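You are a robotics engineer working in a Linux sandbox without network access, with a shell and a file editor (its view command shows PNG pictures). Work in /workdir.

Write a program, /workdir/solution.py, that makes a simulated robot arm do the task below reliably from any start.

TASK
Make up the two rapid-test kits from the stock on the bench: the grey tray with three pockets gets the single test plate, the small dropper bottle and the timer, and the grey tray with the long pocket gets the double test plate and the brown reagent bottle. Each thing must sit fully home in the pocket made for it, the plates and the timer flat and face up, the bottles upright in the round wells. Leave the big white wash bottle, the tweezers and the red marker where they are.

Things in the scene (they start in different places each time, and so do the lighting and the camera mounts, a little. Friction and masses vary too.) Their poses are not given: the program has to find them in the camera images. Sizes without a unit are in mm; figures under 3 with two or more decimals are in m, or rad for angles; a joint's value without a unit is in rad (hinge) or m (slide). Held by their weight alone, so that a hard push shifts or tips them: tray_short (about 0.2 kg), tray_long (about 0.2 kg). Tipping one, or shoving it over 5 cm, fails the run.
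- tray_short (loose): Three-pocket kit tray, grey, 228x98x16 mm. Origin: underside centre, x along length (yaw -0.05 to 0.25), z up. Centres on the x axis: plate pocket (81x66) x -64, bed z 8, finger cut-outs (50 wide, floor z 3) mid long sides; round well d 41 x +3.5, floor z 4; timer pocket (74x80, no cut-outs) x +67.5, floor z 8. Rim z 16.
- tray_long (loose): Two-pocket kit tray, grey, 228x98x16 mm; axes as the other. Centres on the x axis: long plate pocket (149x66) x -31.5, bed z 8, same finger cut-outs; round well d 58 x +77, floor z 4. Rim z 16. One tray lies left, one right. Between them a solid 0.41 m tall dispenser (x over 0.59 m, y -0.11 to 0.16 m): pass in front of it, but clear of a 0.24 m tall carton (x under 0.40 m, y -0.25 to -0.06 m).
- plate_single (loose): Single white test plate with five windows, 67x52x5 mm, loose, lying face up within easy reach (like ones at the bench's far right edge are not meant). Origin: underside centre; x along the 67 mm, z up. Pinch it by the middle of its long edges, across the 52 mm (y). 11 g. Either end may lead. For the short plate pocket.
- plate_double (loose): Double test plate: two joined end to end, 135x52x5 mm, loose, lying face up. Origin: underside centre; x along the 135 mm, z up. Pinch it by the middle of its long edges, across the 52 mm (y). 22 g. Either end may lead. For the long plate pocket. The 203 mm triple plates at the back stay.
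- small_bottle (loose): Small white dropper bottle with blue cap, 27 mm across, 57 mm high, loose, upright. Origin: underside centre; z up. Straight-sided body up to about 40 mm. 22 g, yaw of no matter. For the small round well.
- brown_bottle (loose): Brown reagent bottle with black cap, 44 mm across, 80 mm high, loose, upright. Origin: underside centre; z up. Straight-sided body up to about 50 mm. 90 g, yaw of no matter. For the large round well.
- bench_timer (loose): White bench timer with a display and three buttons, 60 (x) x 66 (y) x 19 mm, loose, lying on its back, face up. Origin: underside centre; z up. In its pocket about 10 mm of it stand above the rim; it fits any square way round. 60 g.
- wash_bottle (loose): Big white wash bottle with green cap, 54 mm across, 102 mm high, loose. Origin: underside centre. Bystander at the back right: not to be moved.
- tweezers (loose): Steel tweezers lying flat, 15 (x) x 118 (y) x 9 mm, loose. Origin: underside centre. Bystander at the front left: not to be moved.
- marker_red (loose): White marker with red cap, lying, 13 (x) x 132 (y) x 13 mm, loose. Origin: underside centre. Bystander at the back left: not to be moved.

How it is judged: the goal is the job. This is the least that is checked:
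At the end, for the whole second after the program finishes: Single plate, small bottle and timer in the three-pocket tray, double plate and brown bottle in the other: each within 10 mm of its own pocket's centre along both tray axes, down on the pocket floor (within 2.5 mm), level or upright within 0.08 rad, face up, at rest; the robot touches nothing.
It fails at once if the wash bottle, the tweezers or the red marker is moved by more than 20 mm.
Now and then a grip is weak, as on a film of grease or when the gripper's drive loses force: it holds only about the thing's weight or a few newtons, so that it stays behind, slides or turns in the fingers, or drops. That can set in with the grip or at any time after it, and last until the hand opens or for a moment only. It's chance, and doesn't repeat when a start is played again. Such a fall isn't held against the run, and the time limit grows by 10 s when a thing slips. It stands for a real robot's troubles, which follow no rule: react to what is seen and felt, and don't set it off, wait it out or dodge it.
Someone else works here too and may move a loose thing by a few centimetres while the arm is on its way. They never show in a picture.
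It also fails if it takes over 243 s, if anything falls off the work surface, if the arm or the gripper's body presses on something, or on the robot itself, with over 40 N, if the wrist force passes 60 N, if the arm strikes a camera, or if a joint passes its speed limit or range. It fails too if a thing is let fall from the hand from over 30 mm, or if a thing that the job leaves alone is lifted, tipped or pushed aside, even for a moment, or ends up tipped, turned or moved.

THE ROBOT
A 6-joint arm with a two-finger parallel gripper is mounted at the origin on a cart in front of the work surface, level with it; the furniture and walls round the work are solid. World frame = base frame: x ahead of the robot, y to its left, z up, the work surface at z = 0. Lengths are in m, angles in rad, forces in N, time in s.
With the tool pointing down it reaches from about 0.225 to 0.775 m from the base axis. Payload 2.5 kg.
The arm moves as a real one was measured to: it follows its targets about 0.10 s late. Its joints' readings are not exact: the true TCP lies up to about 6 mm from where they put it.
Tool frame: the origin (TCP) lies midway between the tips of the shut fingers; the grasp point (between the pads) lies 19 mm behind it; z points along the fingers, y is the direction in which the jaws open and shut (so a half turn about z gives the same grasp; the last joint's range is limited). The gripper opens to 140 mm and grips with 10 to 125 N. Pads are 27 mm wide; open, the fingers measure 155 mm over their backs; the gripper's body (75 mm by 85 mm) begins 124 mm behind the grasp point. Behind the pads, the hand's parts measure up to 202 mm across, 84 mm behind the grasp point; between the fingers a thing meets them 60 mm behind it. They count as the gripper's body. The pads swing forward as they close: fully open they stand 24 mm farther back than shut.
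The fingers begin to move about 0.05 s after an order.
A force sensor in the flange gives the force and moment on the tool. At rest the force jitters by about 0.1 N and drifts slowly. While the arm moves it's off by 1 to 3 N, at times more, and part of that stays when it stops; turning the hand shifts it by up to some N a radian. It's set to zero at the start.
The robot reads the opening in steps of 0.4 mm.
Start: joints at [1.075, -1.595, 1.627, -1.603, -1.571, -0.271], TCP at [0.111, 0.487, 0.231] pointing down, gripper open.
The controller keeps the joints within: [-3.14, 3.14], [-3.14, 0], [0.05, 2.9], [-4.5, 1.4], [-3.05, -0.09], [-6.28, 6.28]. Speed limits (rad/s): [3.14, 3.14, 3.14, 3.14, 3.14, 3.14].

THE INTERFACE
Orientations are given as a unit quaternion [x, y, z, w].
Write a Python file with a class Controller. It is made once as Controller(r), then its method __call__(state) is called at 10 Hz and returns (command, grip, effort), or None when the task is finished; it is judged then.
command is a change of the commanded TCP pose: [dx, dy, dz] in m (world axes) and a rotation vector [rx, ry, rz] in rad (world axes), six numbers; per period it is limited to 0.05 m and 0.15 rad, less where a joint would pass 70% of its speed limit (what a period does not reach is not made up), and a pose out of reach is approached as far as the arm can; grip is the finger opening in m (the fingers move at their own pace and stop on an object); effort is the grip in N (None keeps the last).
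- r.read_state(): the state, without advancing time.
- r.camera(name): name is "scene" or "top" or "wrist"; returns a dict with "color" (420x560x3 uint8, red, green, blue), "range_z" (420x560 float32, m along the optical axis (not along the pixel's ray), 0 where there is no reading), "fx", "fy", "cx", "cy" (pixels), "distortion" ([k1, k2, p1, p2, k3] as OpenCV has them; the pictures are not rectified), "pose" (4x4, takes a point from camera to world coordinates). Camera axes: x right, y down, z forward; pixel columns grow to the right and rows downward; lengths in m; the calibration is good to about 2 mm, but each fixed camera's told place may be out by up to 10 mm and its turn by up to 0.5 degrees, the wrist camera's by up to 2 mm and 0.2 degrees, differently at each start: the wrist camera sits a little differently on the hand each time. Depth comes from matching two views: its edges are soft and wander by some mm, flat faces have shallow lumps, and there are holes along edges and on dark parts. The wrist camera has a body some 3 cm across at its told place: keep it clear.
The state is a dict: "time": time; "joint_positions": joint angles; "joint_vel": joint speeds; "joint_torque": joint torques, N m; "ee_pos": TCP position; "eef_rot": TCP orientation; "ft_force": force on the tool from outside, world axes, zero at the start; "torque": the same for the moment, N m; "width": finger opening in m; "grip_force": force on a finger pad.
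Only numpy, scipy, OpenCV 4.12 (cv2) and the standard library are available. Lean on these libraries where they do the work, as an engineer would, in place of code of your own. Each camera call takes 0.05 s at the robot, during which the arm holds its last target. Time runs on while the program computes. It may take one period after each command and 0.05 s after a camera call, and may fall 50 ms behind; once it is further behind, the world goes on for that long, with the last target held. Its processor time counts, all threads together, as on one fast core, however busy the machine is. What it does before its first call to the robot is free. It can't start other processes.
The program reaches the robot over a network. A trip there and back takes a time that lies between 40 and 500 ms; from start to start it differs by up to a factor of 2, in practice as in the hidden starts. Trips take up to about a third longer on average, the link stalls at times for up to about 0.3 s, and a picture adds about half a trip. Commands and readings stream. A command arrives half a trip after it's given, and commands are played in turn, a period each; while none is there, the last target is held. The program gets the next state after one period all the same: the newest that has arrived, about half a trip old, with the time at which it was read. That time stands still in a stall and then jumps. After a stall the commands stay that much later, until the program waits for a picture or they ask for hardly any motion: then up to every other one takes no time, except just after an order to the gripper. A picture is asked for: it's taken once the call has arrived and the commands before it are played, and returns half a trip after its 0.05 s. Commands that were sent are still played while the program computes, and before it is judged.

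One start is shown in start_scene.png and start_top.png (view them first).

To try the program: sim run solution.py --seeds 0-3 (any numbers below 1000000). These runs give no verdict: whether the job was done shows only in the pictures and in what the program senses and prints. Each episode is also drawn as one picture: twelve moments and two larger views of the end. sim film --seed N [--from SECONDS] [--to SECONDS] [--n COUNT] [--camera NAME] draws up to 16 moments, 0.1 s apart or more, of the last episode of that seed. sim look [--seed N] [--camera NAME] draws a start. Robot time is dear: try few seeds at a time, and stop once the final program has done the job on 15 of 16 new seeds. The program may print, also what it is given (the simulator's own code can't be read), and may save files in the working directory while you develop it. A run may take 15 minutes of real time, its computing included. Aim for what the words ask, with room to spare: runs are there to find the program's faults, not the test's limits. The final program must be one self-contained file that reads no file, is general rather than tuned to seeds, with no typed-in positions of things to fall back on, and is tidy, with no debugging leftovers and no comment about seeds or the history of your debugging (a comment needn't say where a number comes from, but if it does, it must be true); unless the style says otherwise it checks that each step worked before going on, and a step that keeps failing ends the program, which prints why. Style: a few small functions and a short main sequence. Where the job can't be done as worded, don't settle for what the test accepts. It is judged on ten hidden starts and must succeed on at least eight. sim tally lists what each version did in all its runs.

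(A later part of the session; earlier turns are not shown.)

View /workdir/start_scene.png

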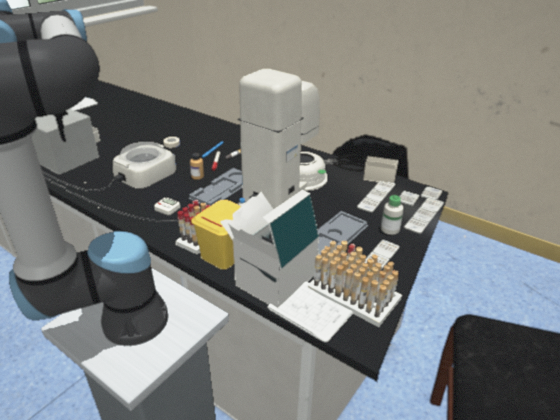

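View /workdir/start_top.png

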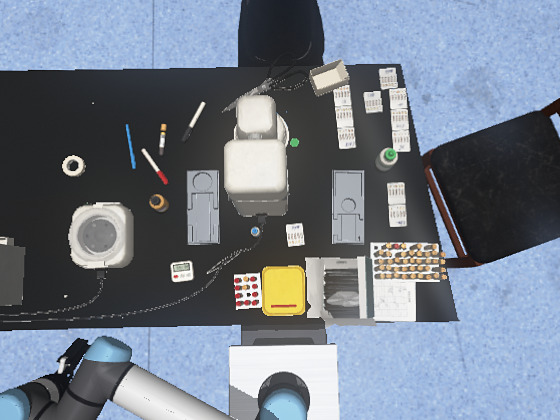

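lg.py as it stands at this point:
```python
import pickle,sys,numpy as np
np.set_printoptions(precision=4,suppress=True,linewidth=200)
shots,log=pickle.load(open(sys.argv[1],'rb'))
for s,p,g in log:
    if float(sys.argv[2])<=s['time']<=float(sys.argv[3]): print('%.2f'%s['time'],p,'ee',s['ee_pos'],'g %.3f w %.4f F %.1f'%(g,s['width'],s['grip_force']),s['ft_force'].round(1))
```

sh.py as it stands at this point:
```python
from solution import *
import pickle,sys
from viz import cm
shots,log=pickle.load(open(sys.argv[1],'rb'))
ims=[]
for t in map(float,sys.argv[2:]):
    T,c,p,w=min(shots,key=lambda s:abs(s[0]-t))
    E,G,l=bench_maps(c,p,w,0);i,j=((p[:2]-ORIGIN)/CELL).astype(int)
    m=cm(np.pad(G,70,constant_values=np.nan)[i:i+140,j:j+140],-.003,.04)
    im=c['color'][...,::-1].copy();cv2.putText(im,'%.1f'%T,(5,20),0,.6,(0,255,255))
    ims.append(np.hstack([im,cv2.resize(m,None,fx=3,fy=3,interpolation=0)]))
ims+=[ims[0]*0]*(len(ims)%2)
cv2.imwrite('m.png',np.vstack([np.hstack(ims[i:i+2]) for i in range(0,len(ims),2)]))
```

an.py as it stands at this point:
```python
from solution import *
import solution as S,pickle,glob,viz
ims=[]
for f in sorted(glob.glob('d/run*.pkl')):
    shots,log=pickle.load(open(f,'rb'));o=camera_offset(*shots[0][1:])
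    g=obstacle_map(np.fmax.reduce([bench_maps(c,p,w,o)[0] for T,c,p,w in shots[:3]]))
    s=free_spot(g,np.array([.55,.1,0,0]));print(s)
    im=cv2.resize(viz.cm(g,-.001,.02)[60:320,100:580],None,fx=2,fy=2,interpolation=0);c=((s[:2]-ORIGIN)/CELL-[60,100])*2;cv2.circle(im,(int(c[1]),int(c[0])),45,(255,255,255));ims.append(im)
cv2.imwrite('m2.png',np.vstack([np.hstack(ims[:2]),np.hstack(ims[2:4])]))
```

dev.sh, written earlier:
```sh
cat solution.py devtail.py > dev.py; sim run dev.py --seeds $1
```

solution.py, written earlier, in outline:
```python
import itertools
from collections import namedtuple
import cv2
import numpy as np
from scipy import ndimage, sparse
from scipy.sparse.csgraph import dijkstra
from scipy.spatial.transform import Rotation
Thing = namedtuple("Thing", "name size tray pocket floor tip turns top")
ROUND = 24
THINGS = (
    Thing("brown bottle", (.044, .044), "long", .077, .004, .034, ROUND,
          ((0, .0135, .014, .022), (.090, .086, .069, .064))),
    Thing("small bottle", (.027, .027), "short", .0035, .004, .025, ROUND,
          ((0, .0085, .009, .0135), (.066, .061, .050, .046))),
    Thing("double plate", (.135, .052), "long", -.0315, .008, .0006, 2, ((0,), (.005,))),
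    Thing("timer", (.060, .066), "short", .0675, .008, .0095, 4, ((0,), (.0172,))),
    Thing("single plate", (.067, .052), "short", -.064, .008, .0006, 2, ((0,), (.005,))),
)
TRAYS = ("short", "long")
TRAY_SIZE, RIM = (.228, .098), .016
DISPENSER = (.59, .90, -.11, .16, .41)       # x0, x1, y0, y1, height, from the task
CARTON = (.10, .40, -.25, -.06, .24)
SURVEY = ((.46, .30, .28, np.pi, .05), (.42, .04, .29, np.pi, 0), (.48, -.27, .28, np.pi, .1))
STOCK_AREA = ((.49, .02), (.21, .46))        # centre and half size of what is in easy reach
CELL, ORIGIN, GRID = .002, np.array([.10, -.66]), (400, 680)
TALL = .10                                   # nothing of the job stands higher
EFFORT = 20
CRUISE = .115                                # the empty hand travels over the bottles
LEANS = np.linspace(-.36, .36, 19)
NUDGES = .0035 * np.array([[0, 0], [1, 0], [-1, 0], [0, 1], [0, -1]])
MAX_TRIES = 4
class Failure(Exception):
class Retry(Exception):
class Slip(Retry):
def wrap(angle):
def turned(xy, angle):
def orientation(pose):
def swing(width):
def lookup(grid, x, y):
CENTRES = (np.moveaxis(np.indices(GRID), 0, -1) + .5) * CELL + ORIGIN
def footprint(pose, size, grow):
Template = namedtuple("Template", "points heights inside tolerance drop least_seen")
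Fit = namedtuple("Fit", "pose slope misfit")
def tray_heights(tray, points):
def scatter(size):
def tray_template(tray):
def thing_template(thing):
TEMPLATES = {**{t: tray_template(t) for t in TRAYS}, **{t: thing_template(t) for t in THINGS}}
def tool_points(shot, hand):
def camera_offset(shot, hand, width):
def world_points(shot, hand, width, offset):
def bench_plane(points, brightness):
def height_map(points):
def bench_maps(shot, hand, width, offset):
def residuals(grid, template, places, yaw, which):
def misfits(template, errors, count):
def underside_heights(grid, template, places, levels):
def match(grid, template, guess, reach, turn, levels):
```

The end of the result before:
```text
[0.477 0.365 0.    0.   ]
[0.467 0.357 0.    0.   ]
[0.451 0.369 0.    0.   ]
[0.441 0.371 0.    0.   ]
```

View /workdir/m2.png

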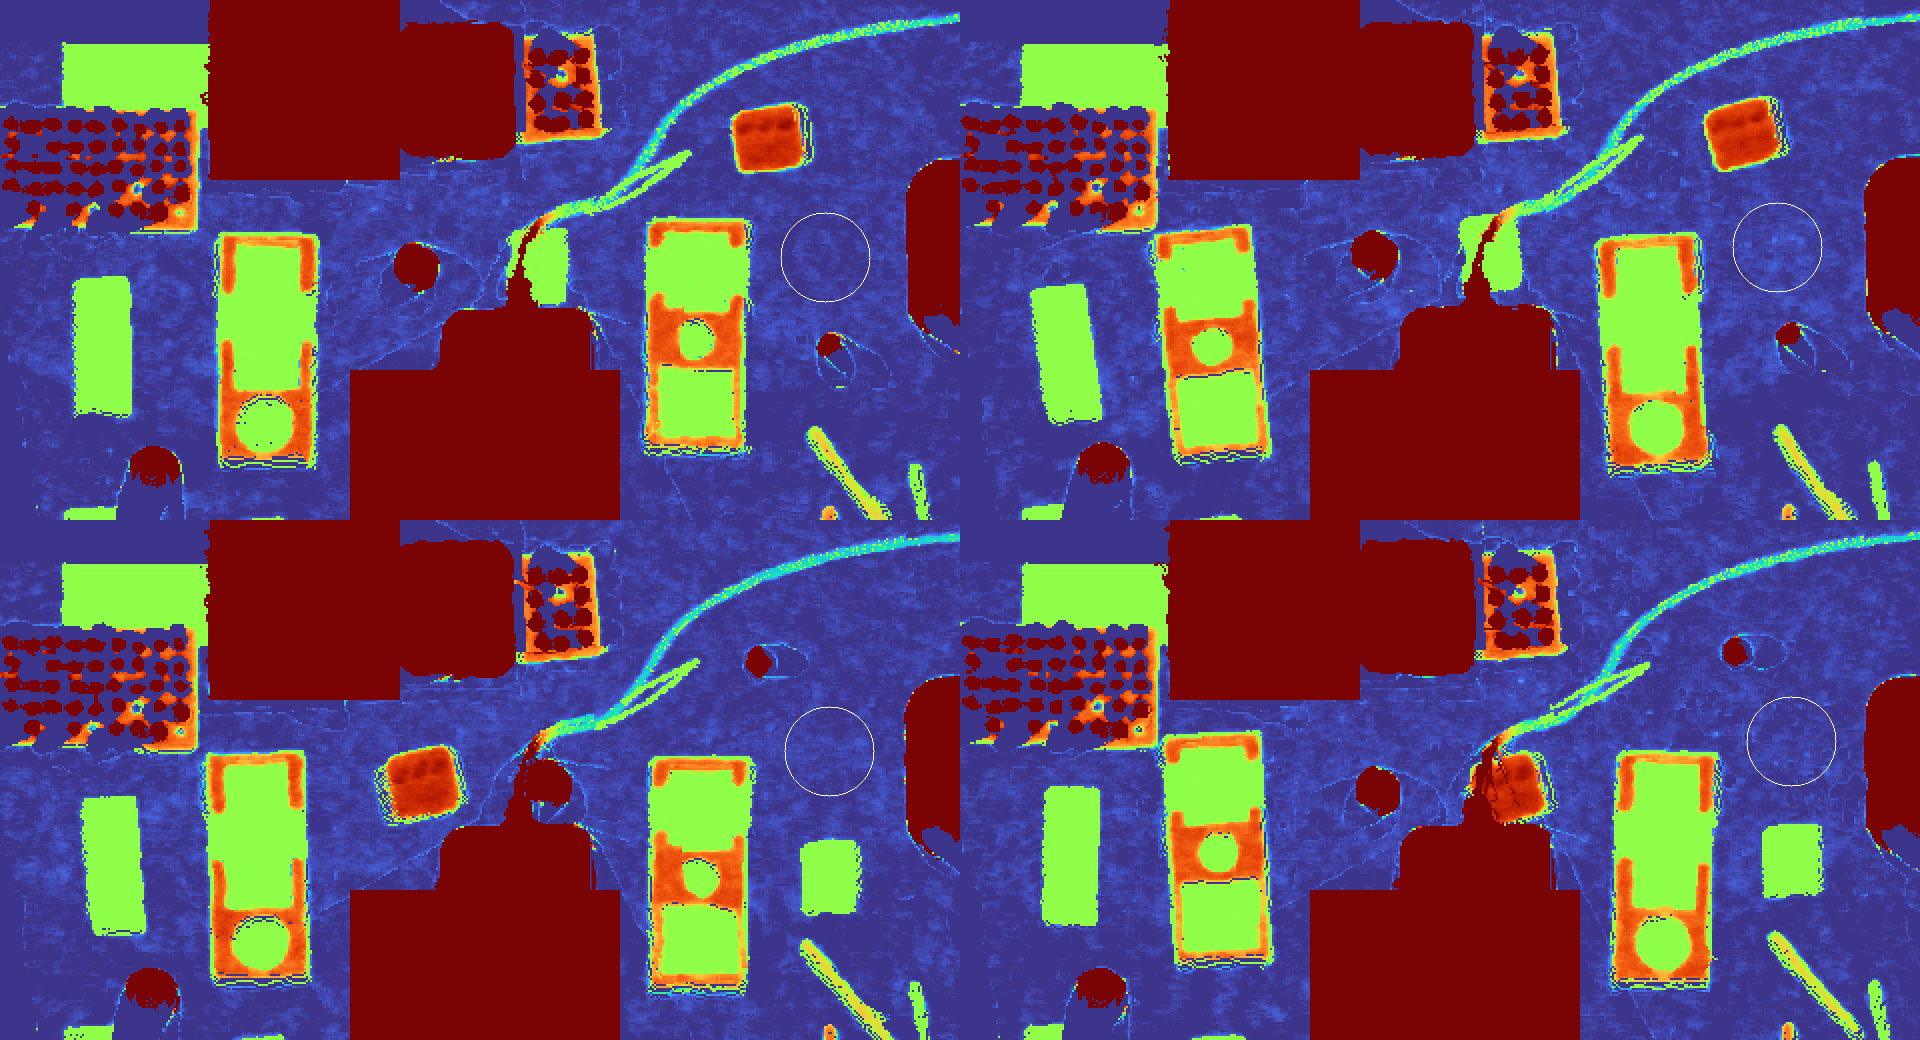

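```bash
cd /workdir; rm d/run_*; bash dev.sh 6-13 | grep -v drawn
```

```text
seed 6: ran (109.92 s, 3.97 s of it while the program computed)
  peaks (forces smoothed over 0.04 s; joint_speed as a share of its limit): {'wrist_N': 25.1, 'joint_speed': 0.54}
  printed:
    81 s: trouble with the timer: the grip is not firm.
    89 s: trouble with the timer: the grip is not firm.
    98 s: trouble with the timer: the grip is not firm.
    106 s: trouble with the timer: the grip is not firm.
    Stopped at 108 s: the timer is not home after 4 tries.
    d/run_17992155745
      brown bottle [-1.1 -0.3  0.6];  small bottle [-0.8 -1.1  0.3];  double plate [  -2.6 -148.1   -8. ];  timer [-275.4  104.4   -7.7];  single plate [ 1.4 -0.1  0.2];
seed 7: ran (125.12 s, 5.71 s of it while the program computed)
  peaks (forces smoothed over 0.04 s; joint_speed as a share of its limit): {'wrist_N': 22.9, 'joint_speed': 0.54}
  printed:
    Both kits are complete after 122 s.
    d/run_17992155892
      brown bottle [-2.2  1.9 -0.5];  small bottle [ 0.5  0.9 -1.1];  double plate [ 1.1  1.9 -0.1];  timer [-0.2 -1.5 -0.2];  single plate [ 0.7  1.3 -0.1];
seed 8: ran (122.77 s, 2.43 s of it while the program computed)
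  peaks (forces smoothed over 0.04 s; joint_speed as a share of its limit): {'wrist_N': 13.79, 'joint_speed': 0.54}; upsets: ['plate_single was moved 16 mm at 9.7 s']
  printed:
    15 s: trouble with the small bottle: it is not square in the fingers.
    39 s: trouble with the small bottle: it is not square in the fingers.
    65 s: trouble with the small bottle: it is not square in the fingers.
    101 s: trouble with the small bottle: it is not square in the fingers.
    Stopped at 121 s: the small bottle is not home after 4 tries.
    d/run_17992156201
      brown bottle [-251.7  529.3   -3.7];  small bottle [-111.7 -142.9   -4.2];  double plate [   8.9 -166.2   -7.9];  timer [-39.7 116.4  -7.6];  single plate [ -65.1 -277.3   -7.9];
seed 9: ran (145.44 s, 5.75 s of it while the program computed)
  peaks (forces smoothed over 0.04 s; joint_speed as a share of its limit): {'wrist_N': 31.79, 'joint_speed': 0.54}; upsets: ['plate_single was moved 22 mm at 9.6 s']
  printed:
    34 s: trouble with the small bottle: it slipped in the fingers.
    Both kits are complete after 142 s.
    d/run_17992156230
      brown bottle [-0.4 -0.7  0.1];  small bottle [-2.3  0.1 -0.8];  double plate [-0.2 -0.6  0. ];  timer [-3.1  1.1 -0.2];  single plate [-1.8  1.3  0.1];
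seed 10: ran (149.61 s, 6.35 s of it while the program computed)
  peaks (forces smoothed over 0.04 s; joint_speed as a share of its limit): {'wrist_N': 22.42, 'joint_speed': 0.54}
  printed:
    17 s: trouble with the small bottle: it is not square in the fingers.
    Both kits are complete after 146 s.
    d/run_17992157295
      brown bottle [-0.6 -0.8  0.1];  small bottle [-1.6  2.9 -1.2];  double plate [0.1 0.5 0. ];  timer [-0.8  2.7 -0.1];  single plate [ 1.3 -0.2 -0.1];
seed 11: ran (169.92 s, 7.07 s of it while the program computed)
  peaks (forces smoothed over 0.04 s; joint_speed as a share of its limit): {'wrist_N': 28.36, 'joint_speed': 0.54}
  printed:
    84 s: trouble with the timer: the grip is not firm.
    93 s: trouble with the timer: the grip is not firm.
    102 s: trouble with the timer: the grip is not firm.
    136 s: trouble with the double plate: it slipped in the fingers.
    Both kits are complete after 166 s.
    d/run_17992157600
      brown bottle [-1.  -0.5 -0.4];  small bottle [-0.8  0.8 -1.3];  double plate [0.8 0.2 0.1];  timer [-3.5  1.2 -0.2];  single plate [-0.   0.1 -0.1];
seed 12: ran (8.61 s, 0.75 s of it while the program computed)
  peaks (forces smoothed over 0.04 s; joint_speed as a share of its limit): {'wrist_N': 2.49, 'joint_speed': 0.54}
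  printed:
    Stopped at 6 s: the small bottle is not to be seen the right way up.
    d/run_17992156301
seed 13: ran (168.89 s, 5.9 s of it while the program computed)
  peaks (forces smoothed over 0.04 s; joint_speed as a share of its limit): {'wrist_N': 17.69, 'joint_speed': 0.56}; upsets: ['plate_single was moved 32 mm at 9.1 s']
  printed:
    15 s: trouble with the small bottle: it is not square in the fingers.
    44 s: trouble with the small bottle: it is not square in the fingers.
    Both kits are complete after 166 s.
    d/run_17992158012
      brown bottle [ 1.  -1.2  0.2];  small bottle [ 0.7  2.2 -0.9];  double plate [ 0.9  0.7 -0.1];  timer [-0.6  2.7 -0.1];  single plate [ 2.  -0.2 -0. ];
8 run
```

```bash
cd /workdir; head -40 d/run_17992156201.txt | cut -c1-130; sed -n '/approach timer/,+12p' d/run_17992155745.txt | head -14; python3 lg.py d/run_17992155745.pkl 80 82.2 | cut -c1-140;  python3 lg.py d/run_17992157600.pkl 83 84.5| cut -c1-140; python3 lg.py d/run_17992156230.pkl 31 36| cut -c1-140; python3 lg.py d/run_17992157600.pkl 134 137| cut -c1-140; python3 sh.py d/run_17992156201.pkl 11 15 39 37; cp m.png m2.png; python3 sh.py d/run_17992156301.pkl 2 4 6
```

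View /workdir/m2.png

View /workdir/m.png

```text
0.0 > survey
6.4    short [0.5573 0.2458 0.0003 0.196 ] 0.00 0.21
6.4    long [ 0.5742 -0.2005  0.0002  0.082 ] 0.00 0.21
6.4    brown bottle [0.3567 0.3127 0.0003 0.1   ] 0.03 0.14
6.4    small bottle [ 0.476   0.086  -0.0006  0.1   ] 0.11 0.17
6.4    double plate [ 0.5653 -0.368   0.0001  0.1689] 0.01 0.11
6.4    timer [ 0.562   0.3654  0.0004 -0.0047] 0.01 0.14
6.4    single plate [ 0.4847 -0.0513  0.0001 -0.0805] 0.01 0.11
6.4 > approach small bottle
6.4 > travel [0.4781 0.083  0.0804 2.1944 0.24  ]
10.6 > spot small bottle
10.6 > look
10.9   seen [0.4754 0.084  0.0004 0.1   ] 0.13 0.11
10.9 > grasp small bottle [0.4779 0.0805 0.0289 2.1944 0.28  ]
14.5   width 0.0246 touch None level -0.0042
14.5 > carry small bottle [0.5636 0.2433 0.0325 2.2904 0.28  ]
14.5 > look
14.8 > recover small bottle
32.3 > withdraw small bottle
33.5 > spot small bottle 0.12
33.5 > look
33.8   seen [0.4779 0.0832 0.0001 2.1944] 0.11 0.11
33.8 > approach small bottle
33.8 > travel [0.4804 0.0797 0.0811 2.1944 0.28  ]
35.2 > spot small bottle
35.2 > look
35.5   seen [0.4779 0.0825 0.0005 2.1944] 0.11 0.10
35.5 > grasp small bottle [0.4808 0.0785 0.0295 2.1944 0.32  ]
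39.0   width 0.0246 touch None level -0.0042
39.0 > carry small bottle [0.5641 0.2428 0.033  2.2904 0.32  ]
39.0 > look
39.3 > recover small bottle
57.6 > withdraw small bottle
58.8 > spot small bottle 0.12
58.8 > look
59.1   seen [0.4781 0.0825 0.     2.1944] 0.02 0.10
59.1 > approach small bottle
59.1 > travel [0.4814 0.0779 0.081  2.1944 0.36  ]
60.6 > spot small bottle
60.6 > look
72.3 > approach timer
72.3 > travel [ 0.3488  0.3139  0.0403 -1.2433 -0.28  ]
75.5 > spot timer
75.5 > look
75.8   seen [0.3481 0.3193 0.0003 0.3094] 0.00 0.10
75.8 > grasp timer [ 0.3494  0.3152  0.0106 -1.2614 -0.28  ]
81.1 > recover timer
81.1 > withdraw timer
82.1 > spot timer 0.12
82.1 > look
82.5   seen [ 0.3481  0.3192  0.0003 -2.7961] 0.00 0.10
82.5 > approach timer
82.5 > travel [ 0.3496  0.3151  0.0403 -1.2253 -0.28  ]
90.6 > approach timer
80.07 [ 0.3494  0.3152  0.0072 -1.2614 -0.28  ] ee [ 0.3494  0.3152 -0.0002] g 0.071 w 0.0862 F 0.0 [-0.9 -9.5  1.1]
80.17 [ 0.3494  0.3152  0.0072 -1.2614 -0.28  ] ee [0.3495 0.3152 0.0044] g 0.066 w 0.0862 F 0.0 [-1.3 -9.8  1.8]
80.25 [ 0.3494  0.3152  0.0072 -1.2614 -0.28  ] ee [0.3495 0.3153 0.0064] g 0.061 w 0.0851 F 0.0 [-1.2 -9.5  1.2]
80.34 [ 0.3494  0.3152  0.0072 -1.2614 -0.28  ] ee [0.3495 0.3153 0.0072] g 0.056 w 0.0809 F 0.0 [-1.1 -9.3  1.3]
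80.47 [ 0.3494  0.3152  0.0072 -1.2614 -0.28  ] ee [0.3494 0.3152 0.0072] g 0.051 w 0.0718 F 0.0 [-1.3 -9.5  1.1]
80.56 [ 0.3494  0.3152  0.0072 -1.2614 -0.28  ] ee [0.3494 0.3152 0.0072] g 0.000 w 0.0688 F 0.0 [-1.2 -9.5  1. ]
80.67 [ 0.3494  0.3152  0.0072 -1.2614 -0.28  ] ee [0.3494 0.3152 0.0072] g 0.000 w 0.0620 F 0.0 [-1.  -9.7  1.3]
80.75 [ 0.3494  0.3152  0.0072 -1.2614 -0.28  ] ee [0.3494 0.3152 0.0072] g 0.000 w 0.0601 F 0.0 [-1.1 -9.6  1.1]
80.86 [ 0.3494  0.3152  0.0072 -1.2614 -0.28  ] ee [0.3495 0.3153 0.0074] g 0.000 w 0.0548 F 20.0 [-3.1 -9.4  8.8]
80.95 [ 0.3494  0.3152  0.0072 -1.2614 -0.28  ] ee [0.3495 0.3153 0.0075] g 0.000 w 0.0548 F 19.5 [-2.4 -9.7  5.9]
81.08 [ 0.3494  0.3152  0.0072 -1.2614 -0.28  ] ee [0.3495 0.3153 0.0075] g 0.078 w 0.0548 F 19.5 [-2.2 -9.5  5.8]
81.17 [ 0.3494  0.3152  0.0072 -1.2614 -0.28  ] ee [0.3495 0.3153 0.0075] g 0.078 w 0.0548 F 19.5 [-2.3 -9.4  5.9]
81.26 [ 0.3494  0.3152  0.0072 -1.2614 -0.28  ] ee [0.3496 0.3153 0.0075] g 0.078 w 0.0548 F 19.5 [-2.3 -9.6  5.7]
81.37 [ 0.3494  0.3152  0.0072 -1.2614 -0.28  ] ee [0.3496 0.3153 0.0075] g 0.078 w 0.0548 F 19.5 [-2.2 -9.4  5.9]
81.46 [ 0.3494  0.3152  0.0072 -1.2614 -0.28  ] ee [0.3495 0.3153 0.0075] g 0.078 w 0.0571 F 0.0 [-0.9 -9.9  0.9]
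81.55 [ 0.3494  0.3152  0.0106 -1.2614 -0.28  ] ee [0.3494 0.3152 0.0073] g 0.078 w 0.0771 F 0.0 [-1.  -9.8  1. ]
81.65 [ 0.3494  0.3152  0.0174 -1.2614 -0.28  ] ee [0.3494 0.3152 0.0072] g 0.078 w 0.0779 F 0.0 [-0.8 -9.7  1.2]
81.77 [ 0.3494  0.3152  0.0276 -1.2614 -0.28  ] ee [0.3494 0.3152 0.0072] g 0.078 w 0.0779 F 0.0 [-0.9 -9.5  1.3]
81.87 [ 0.3494  0.3152  0.0378 -1.2614 -0.28  ] ee [0.3494 0.3152 0.0072] g 0.078 w 0.0779 F 0.0 [-1.  -9.6  1.1]
81.97 [ 0.3494  0.3152  0.0446 -1.2614 -0.28  ] ee [0.3493 0.3151 0.0077] g 0.078 w 0.0779 F 0.0 [-1.1 -9.5  0.6]
82.07 [ 0.3494  0.3152  0.048  -1.2614 -0.28  ] ee [0.3493 0.3151 0.0105] g 0.078 w 0.0779 F 0.0 [-1.1 -8.8  0. ]
82.13 [ 0.3494  0.3152  0.048  -1.2614 -0.28  ] ee [0.3493 0.3151 0.0144] g 0.101 w 0.0779 F 0.0 [ -1.7 -10.1   0.5]
83.01 [ 0.4859 -0.0452  0.0088  1.7215 -0.36  ] ee [ 0.4859 -0.0453  0.0087] g 0.051 w 0.0760 F 0.0 [ 0.5 -1.9 -1. ]
83.10 [ 0.4859 -0.0452  0.0088  1.7215 -0.36  ] ee [ 0.4859 -0.0452  0.0087] g 0.000 w 0.0711 F 0.0 [ 0.9 -1.8 -1.1]
83.14 [ 0.4859 -0.0452  0.0088  1.7215 -0.36  ] ee [ 0.4858 -0.0452  0.0087] g 0.000 w 0.0688 F 0.0 [ 0.7 -1.8 -1.1]
83.31 [ 0.4859 -0.0452  0.0088  1.7215 -0.36  ] ee [ 0.4859 -0.0452  0.0087] g 0.000 w 0.0609 F 0.0 [ 0.6 -2.  -1.3]
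83.42 [ 0.4859 -0.0452  0.0088  1.7215 -0.36  ] ee [ 0.4859 -0.0452  0.0088] g 0.000 w 0.0563 F 6.5 [ 0.2 -2.1  1.2]
83.53 [ 0.4859 -0.0452  0.0088  1.7215 -0.36  ] ee [ 0.486  -0.0453  0.009 ] g 0.000 w 0.0548 F 19.6 [-0.5 -2.4  4.2]
83.59 [ 0.4859 -0.0452  0.0088  1.7215 -0.36  ] ee [ 0.486  -0.0453  0.009 ] g 0.000 w 0.0548 F 19.6 [-0.4 -2.3  4. ]
83.70 [ 0.4859 -0.0452  0.0088  1.7215 -0.36  ] ee [ 0.486  -0.0453  0.009 ] g 0.078 w 0.0548 F 19.6 [-0.3 -2.3  4.2]
83.78 [ 0.4859 -0.0452  0.0088  1.7215 -0.36  ] ee [ 0.486  -0.0453  0.009 ] g 0.078 w 0.0548 F 19.6 [-0.5 -2.2  4.1]
83.92 [ 0.4859 -0.0452  0.0088  1.7215 -0.36  ] ee [ 0.486  -0.0453  0.009 ] g 0.078 w 0.0548 F 19.6 [-0.5 -2.3  4.1]
84.00 [ 0.4859 -0.0452  0.0088  1.7215 -0.36  ] ee [ 0.486  -0.0453  0.009 ] g 0.078 w 0.0548 F 19.6 [-0.6 -2.4  4. ]
84.10 [ 0.4859 -0.0452  0.0088  1.7215 -0.36  ] ee [ 0.486  -0.0453  0.009 ] g 0.078 w 0.0548 F 19.6 [-0.4 -2.3  4.1]
84.18 [ 0.4859 -0.0452  0.0088  1.7215 -0.36  ] ee [ 0.4859 -0.0453  0.0089] g 0.078 w 0.0627 F 0.0 [ 0.9 -1.7 -1.1]
84.28 [ 0.4859 -0.0452  0.012   1.7215 -0.36  ] ee [ 0.4859 -0.0452  0.0088] g 0.078 w 0.0779 F 0.0 [ 0.9 -1.6 -1.4]
84.38 [ 0.4859 -0.0452  0.0184  1.7215 -0.36  ] ee [ 0.4859 -0.0452  0.0087] g 0.078 w 0.0779 F 0.0 [ 0.8 -1.6 -1.3]
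84.49 [ 0.4859 -0.0452  0.0281  1.7215 -0.36  ] ee [ 0.4859 -0.0452  0.0087] g 0.078 w 0.0779 F 0.0 [ 0.9 -1.5 -1.4]
31.05 [0.578  0.3687 0.0673 3.2416 0.    ] ee [0.5751 0.3717 0.0764] g 0.047 w 0.0469 F 0.0 [-3.8  4.6  0. ]
31.15 [0.578  0.3687 0.0581 3.2416 0.    ] ee [0.5759 0.3708 0.0764] g 0.047 w 0.0469 F 0.0 [-4.   4.2  0.2]
31.18 [0.578  0.3687 0.049  3.2416 0.    ] ee [0.5761 0.3706 0.0764] g 0.047 w 0.0469 F 0.0 [-4.1  4.4 -0. ]
31.27 [0.578  0.3687 0.0399 3.2416 0.    ] ee [0.5768 0.3699 0.0764] g 0.047 w 0.0469 F 0.0 [-4.   4.7 -0.2]
31.45 [0.578  0.3687 0.0308 3.2416 0.    ] ee [0.578  0.3688 0.0754] g 0.047 w 0.0469 F 0.0 [-4.3  4.3  0.7]
31.52 [0.578  0.3687 0.0247 3.2416 0.    ] ee [0.5781 0.3688 0.0731] g 0.047 w 0.0469 F 0.0 [-4.   4.2  0.7]
31.62 [0.578  0.3687 0.0216 3.2416 0.    ] ee [0.5782 0.3688 0.0672] g 0.047 w 0.0469 F 0.0 [-3.4  5.2  0.1]
31.76 [0.578  0.3687 0.0216 3.2416 0.    ] ee [0.5781 0.3687 0.0549] g 0.042 w 0.0469 F 0.0 [-4.4  4.9  0.1]
31.86 [0.578  0.3687 0.0216 3.2416 0.    ] ee [0.5781 0.3687 0.0457] g 0.037 w 0.0469 F 0.0 [-4.   4.2 -0.2]
31.95 [0.578  0.3687 0.0216 3.2416 0.    ] ee [0.578  0.3687 0.0374] g 0.032 w 0.0469 F 0.0 [-3.1  4.1  0.5]
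32.06 [0.578  0.3687 0.0216 3.2416 0.    ] ee [0.5779 0.3687 0.0287] g 0.027 w 0.0469 F 0.0 [-2.9  4.5  0.1]
32.15 [0.578  0.3687 0.0216 3.2416 0.    ] ee [0.5779 0.3687 0.0241] g 0.022 w 0.0469 F 0.0 [-3.5  4.8 -0.2]
32.24 [0.578  0.3687 0.0216 3.2416 0.    ] ee [0.5779 0.3687 0.0219] g 0.017 w 0.0420 F 0.0 [-3.8  4.2 -0.3]
32.35 [0.578  0.3687 0.0216 3.2416 0.    ] ee [0.578  0.3687 0.0216] g 0.000 w 0.0370 F 0.0 [-3.7  4.2  0.1]
32.45 [0.578  0.3687 0.0216 3.2416 0.    ] ee [0.578  0.3687 0.0216] g 0.000 w 0.0321 F 0.0 [-3.6  4.4  0.1]
32.53 [0.578  0.3687 0.0216 3.2416 0.    ] ee [0.578  0.3687 0.0216] g 0.000 w 0.0272 F 0.0 [-3.8  4.4 -0. ]
32.64 [0.578  0.3687 0.0216 3.2416 0.    ] ee [0.5781 0.3687 0.0218] g 0.000 w 0.0249 F 19.8 [-3.5  4.5  1.3]
32.76 [0.578  0.3687 0.0216 3.2416 0.    ] ee [0.5781 0.3687 0.0218] g 0.000 w 0.0249 F 19.7 [-3.8  4.2  0.2]
32.84 [0.578  0.3687 0.024  3.2416 0.    ] ee [0.5781 0.3687 0.0217] g 0.000 w 0.0257 F 7.9 [-3.6  4.2 -0.2]
32.95 [0.578  0.3687 0.0288 3.2416 0.    ] ee [0.578  0.3687 0.0217] g 0.000 w 0.0265 F 0.7 [-3.7  4.3  0.1]
33.03 [0.578  0.3687 0.036  3.2416 0.    ] ee [0.578  0.3687 0.0217] g 0.000 w 0.0265 F 0.6 [-3.6  4.1  0.1]
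33.13 [0.578  0.3687 0.0432 3.2416 0.    ] ee [0.578  0.3687 0.0217] g 0.000 w 0.0265 F 0.6 [-3.7  4.3  0.1]
33.26 [0.578  0.3687 0.0504 3.2416 0.    ] ee [0.578  0.3687 0.0216] g 0.000 w 0.0265 F 0.6 [-3.4  4.2  0.2]
33.33 [0.578  0.3687 0.0576 3.2416 0.    ] ee [0.5779 0.3687 0.022 ] g 0.000 w 0.0265 F 0.6 [-3.4  4.  -0.1]
33.46 [0.578  0.3687 0.0624 3.2416 0.    ] ee [0.5779 0.3687 0.0259] g 0.000 w 0.0265 F 0.4 [-3.9  4.  -1. ]
33.54 [0.578  0.3687 0.0648 3.2416 0.    ] ee [0.5779 0.3687 0.0304] g 0.000 w 0.0265 F 0.6 [-3.6  4.3 -0.7]
33.63 [0.578  0.3687 0.0648 3.2416 0.    ] ee [0.578  0.3687 0.0368] g 0.000 w 0.0261 F 0.3 [-3.4  4.4 -1.1]
33.73 [0.578  0.3687 0.0648 3.2416 0.    ] ee [0.5781 0.3687 0.0441] g 0.000 w 0.0212 F 0.5 [-3.6  4.2  0.3]
33.85 [0.578  0.3687 0.0648 3.2416 0.    ] ee [0.5781 0.3687 0.0525] g 0.000 w 0.0106 F 0.1 [-3.4  4.6  0.1]
33.95 [0.578  0.3687 0.0648 3.2416 0.    ] ee [0.5781 0.3687 0.0588] g 0.000 w 0.0000 F 0.0 [-3.4  3.8 -0.3]
34.06 [0.578  0.3687 0.0648 3.2416 0.    ] ee [0.5781 0.3688 0.0632] g 0.000 w 0.0000 F 0.0 [-4.   4.2 -0.1]
34.13 [0.578  0.3687 0.0648 3.2416 0.    ] ee [0.5781 0.3688 0.0646] g 0.039 w 0.0000 F 0.0 [-3.6  3.8 -0.5]
34.26 [0.578  0.3687 0.0648 3.2416 0.    ] ee [0.5781 0.3687 0.0649] g 0.039 w 0.0000 F 0.0 [-3.1  4.1 -0.9]
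34.33 [0.578  0.3687 0.0648 3.2416 0.    ] ee [0.578  0.3687 0.0648] g 0.039 w 0.0000 F 0.0 [-3.7  4.  -1.1]
34.41 [0.578  0.3687 0.0648 3.2416 0.    ] ee [0.578  0.3687 0.0648] g 0.039 w 0.0000 F 0.0 [-3.3  4.  -0.9]
34.56 [0.578  0.3687 0.0648 3.2416 0.    ] ee [0.578  0.3687 0.0648] g 0.039 w 0.0000 F 0.0 [-3.5  4.2 -0.9]
34.60 [0.578  0.3687 0.0648 3.2416 0.    ] ee [0.578  0.3687 0.0648] g 0.039 w 0.0023 F 0.0 [-3.3  3.9 -1.1]
34.74 [0.578  0.3687 0.0648 3.2416 0.    ] ee [0.578  0.3687 0.0648] g 0.039 w 0.0367 F 0.0 [-3.3  4.1 -1. ]
34.85 [0.578  0.3687 0.0687 3.2416 0.    ] ee [0.578  0.3687 0.0648] g 0.039 w 0.0389 F 0.0 [-3.3  4.2 -1.1]
34.92 [0.578  0.3687 0.0765 3.2416 0.    ] ee [0.578  0.3687 0.0648] g 0.039 w 0.0389 F 0.0 [-3.4  4.  -0.7]
35.02 [0.578  0.3687 0.0842 3.2416 0.    ] ee [0.578  0.3687 0.0648] g 0.039 w 0.0389 F 0.0 [-3.3  4.  -1.1]
35.13 [0.578  0.3687 0.0881 3.2416 0.    ] ee [0.578  0.3687 0.0648] g 0.039 w 0.0389 F 0.0 [-3.3  4.2 -1.1]
35.23 [0.578  0.3687 0.0881 3.2416 0.    ] ee [0.578  0.3687 0.0648] g 0.062 w 0.0389 F 0.0 [-3.2  4.1 -1.1]
35.36 [0.578  0.3687 0.0881 3.2416 0.    ] ee [0.5779 0.3687 0.0664] g 0.062 w 0.0389 F 0.0 [-3.8  4.4 -1.3]
35.46 [0.578  0.3687 0.0881 3.2416 0.    ] ee [0.5779 0.3687 0.0717] g 0.062 w 0.0389 F 0.0 [-4.1  4.4 -0.8]
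35.55 [0.578  0.3687 0.0881 3.2416 0.    ] ee [0.578  0.3687 0.0786] g 0.047 w 0.0389 F 0.0 [-4.2  4.1 -1.6]
134.03 [ 0.5559 -0.3547 -0.0059  0.0208  0.    ] ee [ 0.556  -0.3548 -0.0084] g 0.072 w 0.0722 F 7.3 [-7.4  5.7 15.5]
134.09 [ 0.5559 -0.3547 -0.0048  0.0208  0.    ] ee [ 0.556  -0.3548 -0.0084] g 0.072 w 0.0722 F 7.3 [-7.4  5.6 15.4]
134.18 [ 0.5559 -0.3547 -0.0048  0.0208  0.    ] ee [ 0.556  -0.3548 -0.0083] g 0.067 w 0.0722 F 4.8 [-5.9  4.7 10.7]
134.33 [ 0.5559 -0.3547 -0.0048  0.0208  0.    ] ee [ 0.5559 -0.3547 -0.0082] g 0.062 w 0.0722 F 0.4 [-2.5  2.4  1.7]
134.43 [ 0.5559 -0.3547 -0.0048  0.0208  0.    ] ee [ 0.5559 -0.3547 -0.0079] g 0.057 w 0.0718 F 0.0 [-2.2  1.9  0.6]
134.48 [ 0.5559 -0.3547 -0.0048  0.0208  0.    ] ee [ 0.5559 -0.3547 -0.0073] g 0.052 w 0.0718 F 0.0 [-2.1  2.5  0.6]
134.62 [ 0.5559 -0.3547 -0.0048  0.0208  0.    ] ee [ 0.5559 -0.3547 -0.0058] g 0.047 w 0.0718 F 0.0 [-2.   2.3  0.5]
134.69 [ 0.5559 -0.3547 -0.0048  0.0208  0.    ] ee [ 0.5559 -0.3547 -0.0051] g 0.042 w 0.0696 F 0.0 [-2.   2.   0.5]
134.79 [ 0.5559 -0.3547 -0.0048  0.0208  0.    ] ee [ 0.5559 -0.3548 -0.0048] g 0.000 w 0.0646 F 0.0 [-2.  2. -0.]
134.89 [ 0.5559 -0.3547 -0.0048  0.0208  0.    ] ee [ 0.5559 -0.3547 -0.0048] g 0.000 w 0.0597 F 0.0 [-1.9  1.9  0.1]
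135.01 [ 0.5559 -0.3547 -0.0048  0.0208  0.    ] ee [ 0.5559 -0.3547 -0.0048] g 0.000 w 0.0529 F 0.1 [-2.   2.   0.1]
135.12 [ 0.5559 -0.3547 -0.0048  0.0208  0.    ] ee [ 0.5561 -0.3548 -0.0045] g 0.000 w 0.0507 F 20.2 [-2.2  2.  -0.1]
135.24 [ 0.5559 -0.3547 -0.0048  0.0208  0.    ] ee [ 0.556  -0.3548 -0.0046] g 0.000 w 0.0507 F 20.4 [-2.1  1.9  2.1]
135.34 [ 0.5559 -0.3547 -0.0023  0.0208  0.    ] ee [ 0.556  -0.3548 -0.0046] g 0.000 w 0.0507 F 20.4 [-1.8  1.9  2.2]
135.44 [ 0.5559 -0.3547  0.0026  0.0208  0.    ] ee [ 0.5559 -0.3547 -0.0047] g 0.000 w 0.0518 F 1.9 [-1.6  1.7  0.2]
135.53 [ 0.5559 -0.3547  0.0101  0.0208  0.    ] ee [ 0.5559 -0.3547 -0.0047] g 0.000 w 0.0518 F 1.7 [-1.9  1.7 -0.1]
135.62 [ 0.5559 -0.3547  0.0175  0.0208  0.    ] ee [ 0.5559 -0.3547 -0.0048] g 0.000 w 0.0518 F 1.6 [-1.8  1.9 -0. ]
135.74 [ 0.5559 -0.3547  0.0224  0.0208  0.    ] ee [ 0.5559 -0.3547 -0.0047] g 0.000 w 0.0518 F 1.6 [-1.7  1.7  0.1]
135.83 [ 0.5559 -0.3547  0.0249  0.0208  0.    ] ee [ 0.5558 -0.3546 -0.0041] g 0.000 w 0.0518 F 1.5 [-2.1  2.1 -0.7]
135.93 [ 0.5559 -0.3547  0.0249  0.0208  0.    ] ee [ 0.5558 -0.3546 -0.0015] g 0.000 w 0.0518 F 1.1 [-1.8  2.   0.2]
136.02 [ 0.5559 -0.3547  0.0249  0.0208  0.    ] ee [ 0.5558 -0.3546  0.0032] g 0.000 w 0.0284 F 0.0 [-2.2  2.1 -0.1]
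136.10 [ 0.5559 -0.3547  0.0249  0.0208  0.    ] ee [ 0.5559 -0.3547  0.009 ] g 0.000 w 0.0008 F 0.0 [-1.9  1.6 -0.3]
136.24 [ 0.5559 -0.3547  0.0249  0.0208  0.    ] ee [ 0.556  -0.3548  0.0186] g 0.000 w 0.0000 F 0.0 [-2.4  1.9  0.2]
136.33 [ 0.5559 -0.3547  0.0249  0.0208  0.    ] ee [ 0.556  -0.3548  0.0227] g 0.000 w 0.0000 F 0.0 [-2.2  2.2  0.2]
136.39 [ 0.5559 -0.3547  0.0249  0.0208  0.    ] ee [ 0.556  -0.3548  0.0242] g 0.000 w 0.0000 F 0.0 [-2.5  1.8  0.4]
136.49 [ 0.5559 -0.3547  0.0249  0.0208  0.    ] ee [ 0.556  -0.3548  0.0249] g 0.064 w 0.0000 F 0.0 [-2.   1.9  0.4]
136.59 [ 0.5559 -0.3547  0.0249  0.0208  0.    ] ee [ 0.5559 -0.3547  0.0249] g 0.064 w 0.0000 F 0.0 [-1.8  1.7  0.2]
136.72 [ 0.5559 -0.3547  0.0249  0.0208  0.    ] ee [ 0.5559 -0.3547  0.0249] g 0.064 w 0.0000 F 0.0 [-2.2  1.9  0.3]
136.82 [ 0.5559 -0.3547  0.0249  0.0208  0.    ] ee [ 0.5559 -0.3547  0.0249] g 0.064 w 0.0000 F 0.0 [-1.9  1.8  0.4]
136.86 [ 0.5559 -0.3547  0.0249  0.0208  0.    ] ee [ 0.5559 -0.3547  0.0249] g 0.064 w 0.0000 F 0.0 [-2.1  1.8  0. ]
136.95 [ 0.5559 -0.3547  0.0249  0.0208  0.    ] ee [ 0.5559 -0.3547  0.0249] g 0.064 w 0.0000 F 0.0 [-2.1  1.8  0.3]
```

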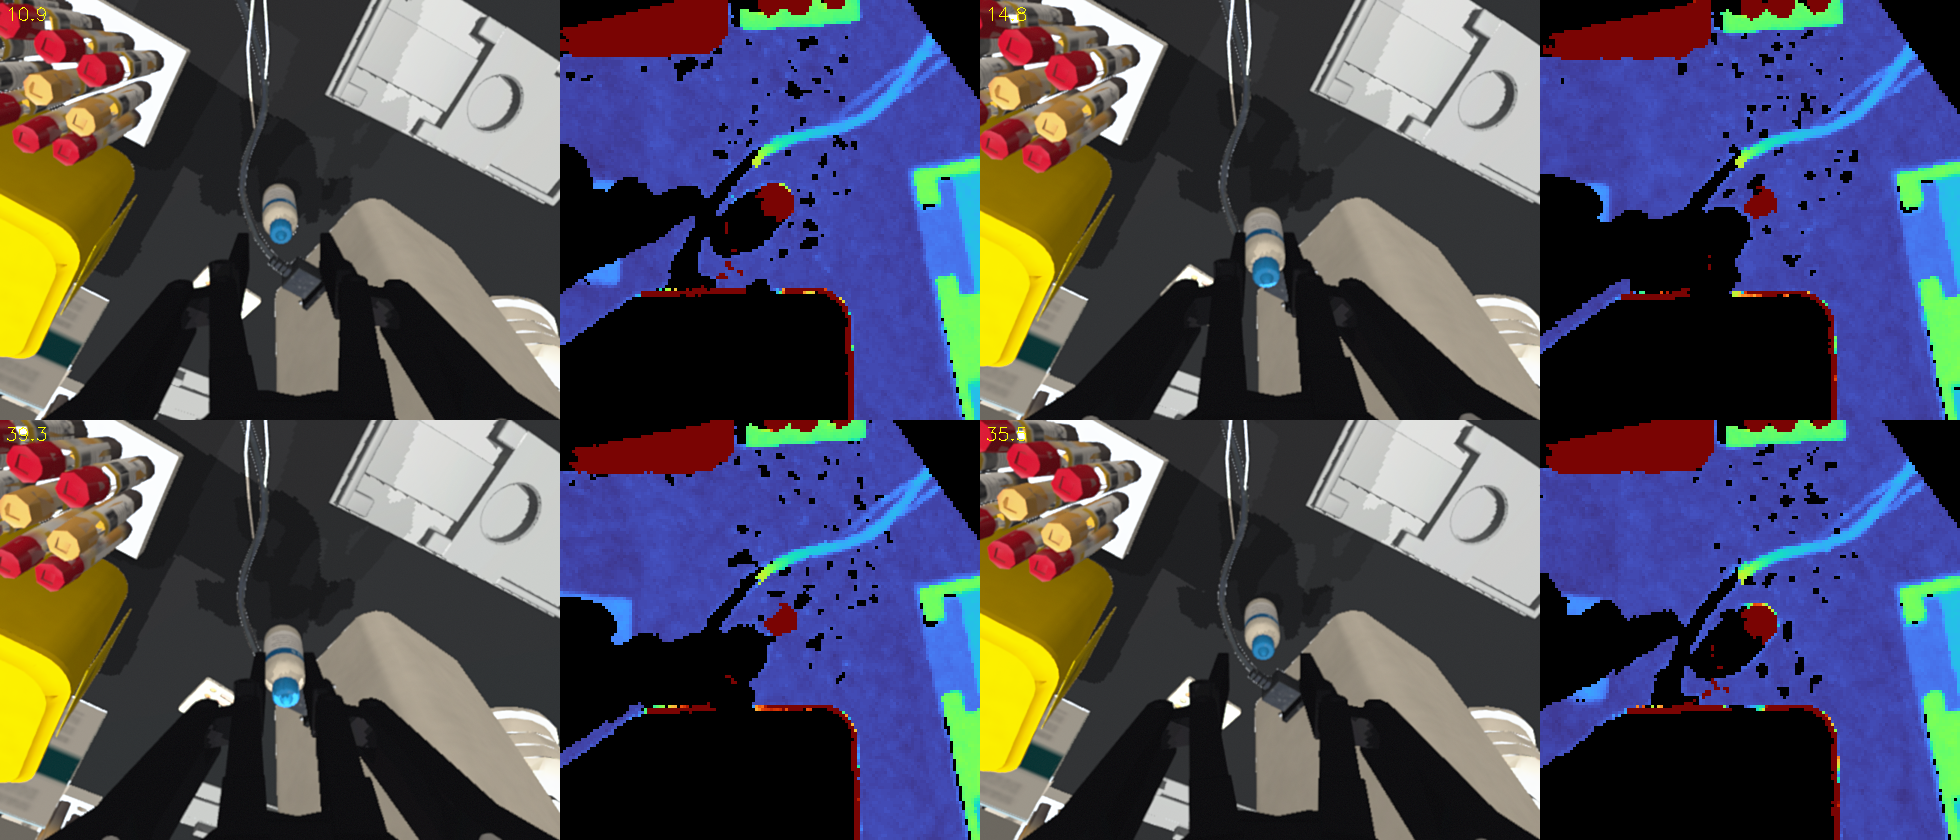

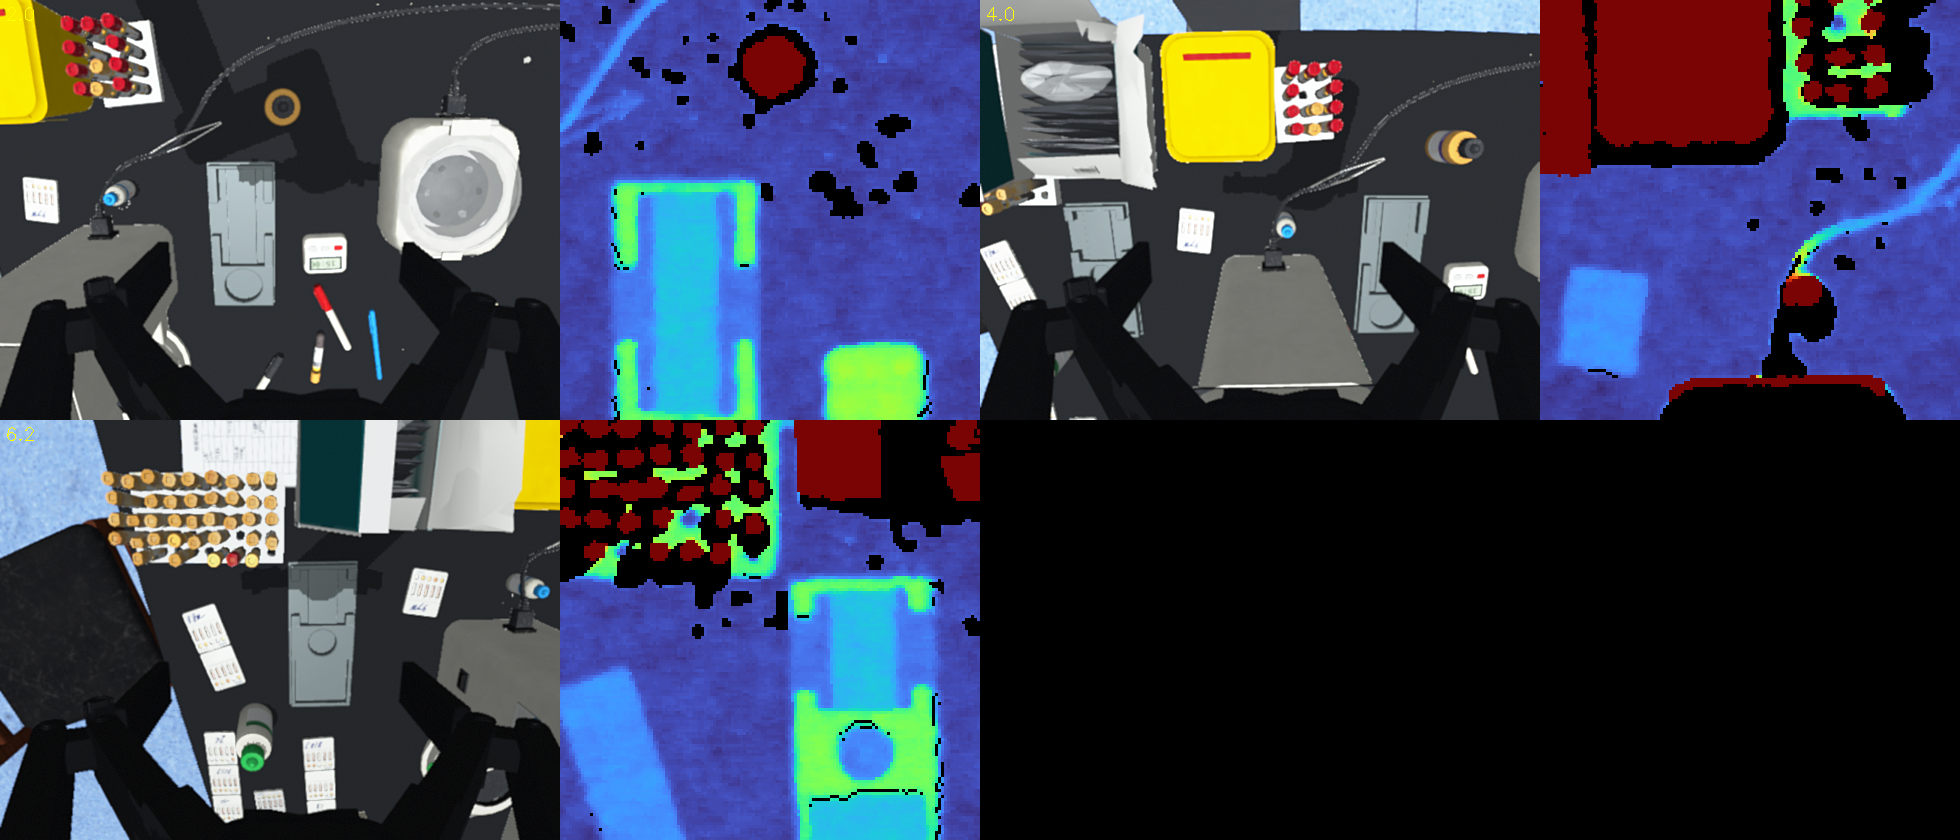

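```bash
cd /workdir; cat > an.py <<'E'
from solution import *
import solution as S,pickle,glob,viz
np.set_printoptions(precision=4,suppress=True,linewidth=200)
t=THINGS[1];T_=TEMPLATES[t];oj=S.judge
def j(grid,template,pose):
    e=residuals(grid,template,pose[None,:2],pose[3],slice(None))[0]-pose[2];o=misfits(template,e,3000);i=template.inside
    r=oj(grid,template,pose);print('   ',pose,'in %.2f ring %.2f seen %.2f'%(np.nanmean(o[i]),np.nanmean(o[~i]),(abs(e[i])<.0035).mean()),r and (r.pose[2].round(4),r.slope.round(2),r.misfit.round(2)));return r
S.judge=j;ims=[]
def show(g,xy,z):
    c=((xy-ORIGIN)/CELL).astype(int);ims.append(cv2.resize(viz.cm(g[c[0]-15:c[0]+15,c[1]-15:c[1]+15]-z,.02,.075),None,fx=10,fy=10,interpolation=0))
for f,ts in (('6201',(14.8,39.3,65)),('7295',(17,)),('8012',(15,44))):
    shots,log=pickle.load(open('d/run_1799215%s.pkl'%f,'rb'));o=camera_offset(*shots[0][1:])
    for tt in ts:
        T,c,p,w=min(shots,key=lambda s:abs(s[0]-tt));_,g,l=bench_maps(c,p,w,o);z=.043;print(f,T,p)
        match(g,T_,np.r_[p[:2],z,0],.016,0,(z-.041,z+.003));show(g,p[:2],z)
shots,log=pickle.load(open('d/run_17992156301.pkl','rb'));o=camera_offset(*shots[0][1:])
things=np.array([bench_maps(c,p,w,o)[1] for T,c,p,w in shots]);v=np.array(SURVEY)
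G=np.choose(np.argmin(abs(CENTRES[...,1]-v[:,1,None,None])+np.isnan(things),0),things)
print('survey');find_thing(G,t,np.r_[STOCK_AREA[0],0,0],STOCK_AREA[1],(0,.001));find_thing(G,t,np.r_[.475,.07,0,0],.02,(0,.001))
for g in (G,*things): show(g,np.array([.475,.07]),0)
cv2.imwrite('m.png',np.vstack([np.hstack(ims[:5]),np.hstack(ims[5:10])]))
E
python3 an.py
```

View /workdir/m.png

```text
6201 14.75 [0.4779 0.0805 0.0673 2.1944 0.28  ]
    [0.4753 0.0852 0.0427 0.    ] in 0.59 ring 0.01 seen 0.42 None
6201 39.3333 [0.4808 0.0785 0.0678 2.1944 0.32  ]
    [0.4782 0.0832 0.0428 0.    ] in 0.55 ring 0.01 seen 0.42 (np.float64(0.0427), np.float64(0.08), np.float64(0.19))
6201 64.5917 [0.4814 0.0786 0.0682 2.1944 0.36  ]
    [0.4781 0.0833 0.043  0.    ] in 0.59 ring 0.01 seen 0.40 None
7295 16.6833 [0.5805 0.232  0.0673 2.8923 0.28  ]
    [0.5765 0.2327 0.0431 0.    ] in 0.56 ring 0.02 seen 0.40 None
8012 14.7083 [0.4823 0.0827 0.0691 2.1944 0.32  ]
    [0.4803 0.0867 0.0432 0.    ] in 0.62 ring 0.01 seen 0.41 None
8012 44.2167 [ 0.5567 -0.1911  0.0684  2.4007  0.28  ]
    [ 0.5533 -0.1885  0.0427  0.    ] in 0.61 ring 0.01 seen 0.39 None
survey
    [ 0.614  -0.016   0.0001  0.    ] in 0.87 ring 0.09 seen 0.02 None
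    [ 0.4757  0.0773 -0.0012  0.    ] in 0.40 ring 0.10 seen 0.68 (np.float64(-0.0011), np.float64(0.14), np.float64(0.2))
```

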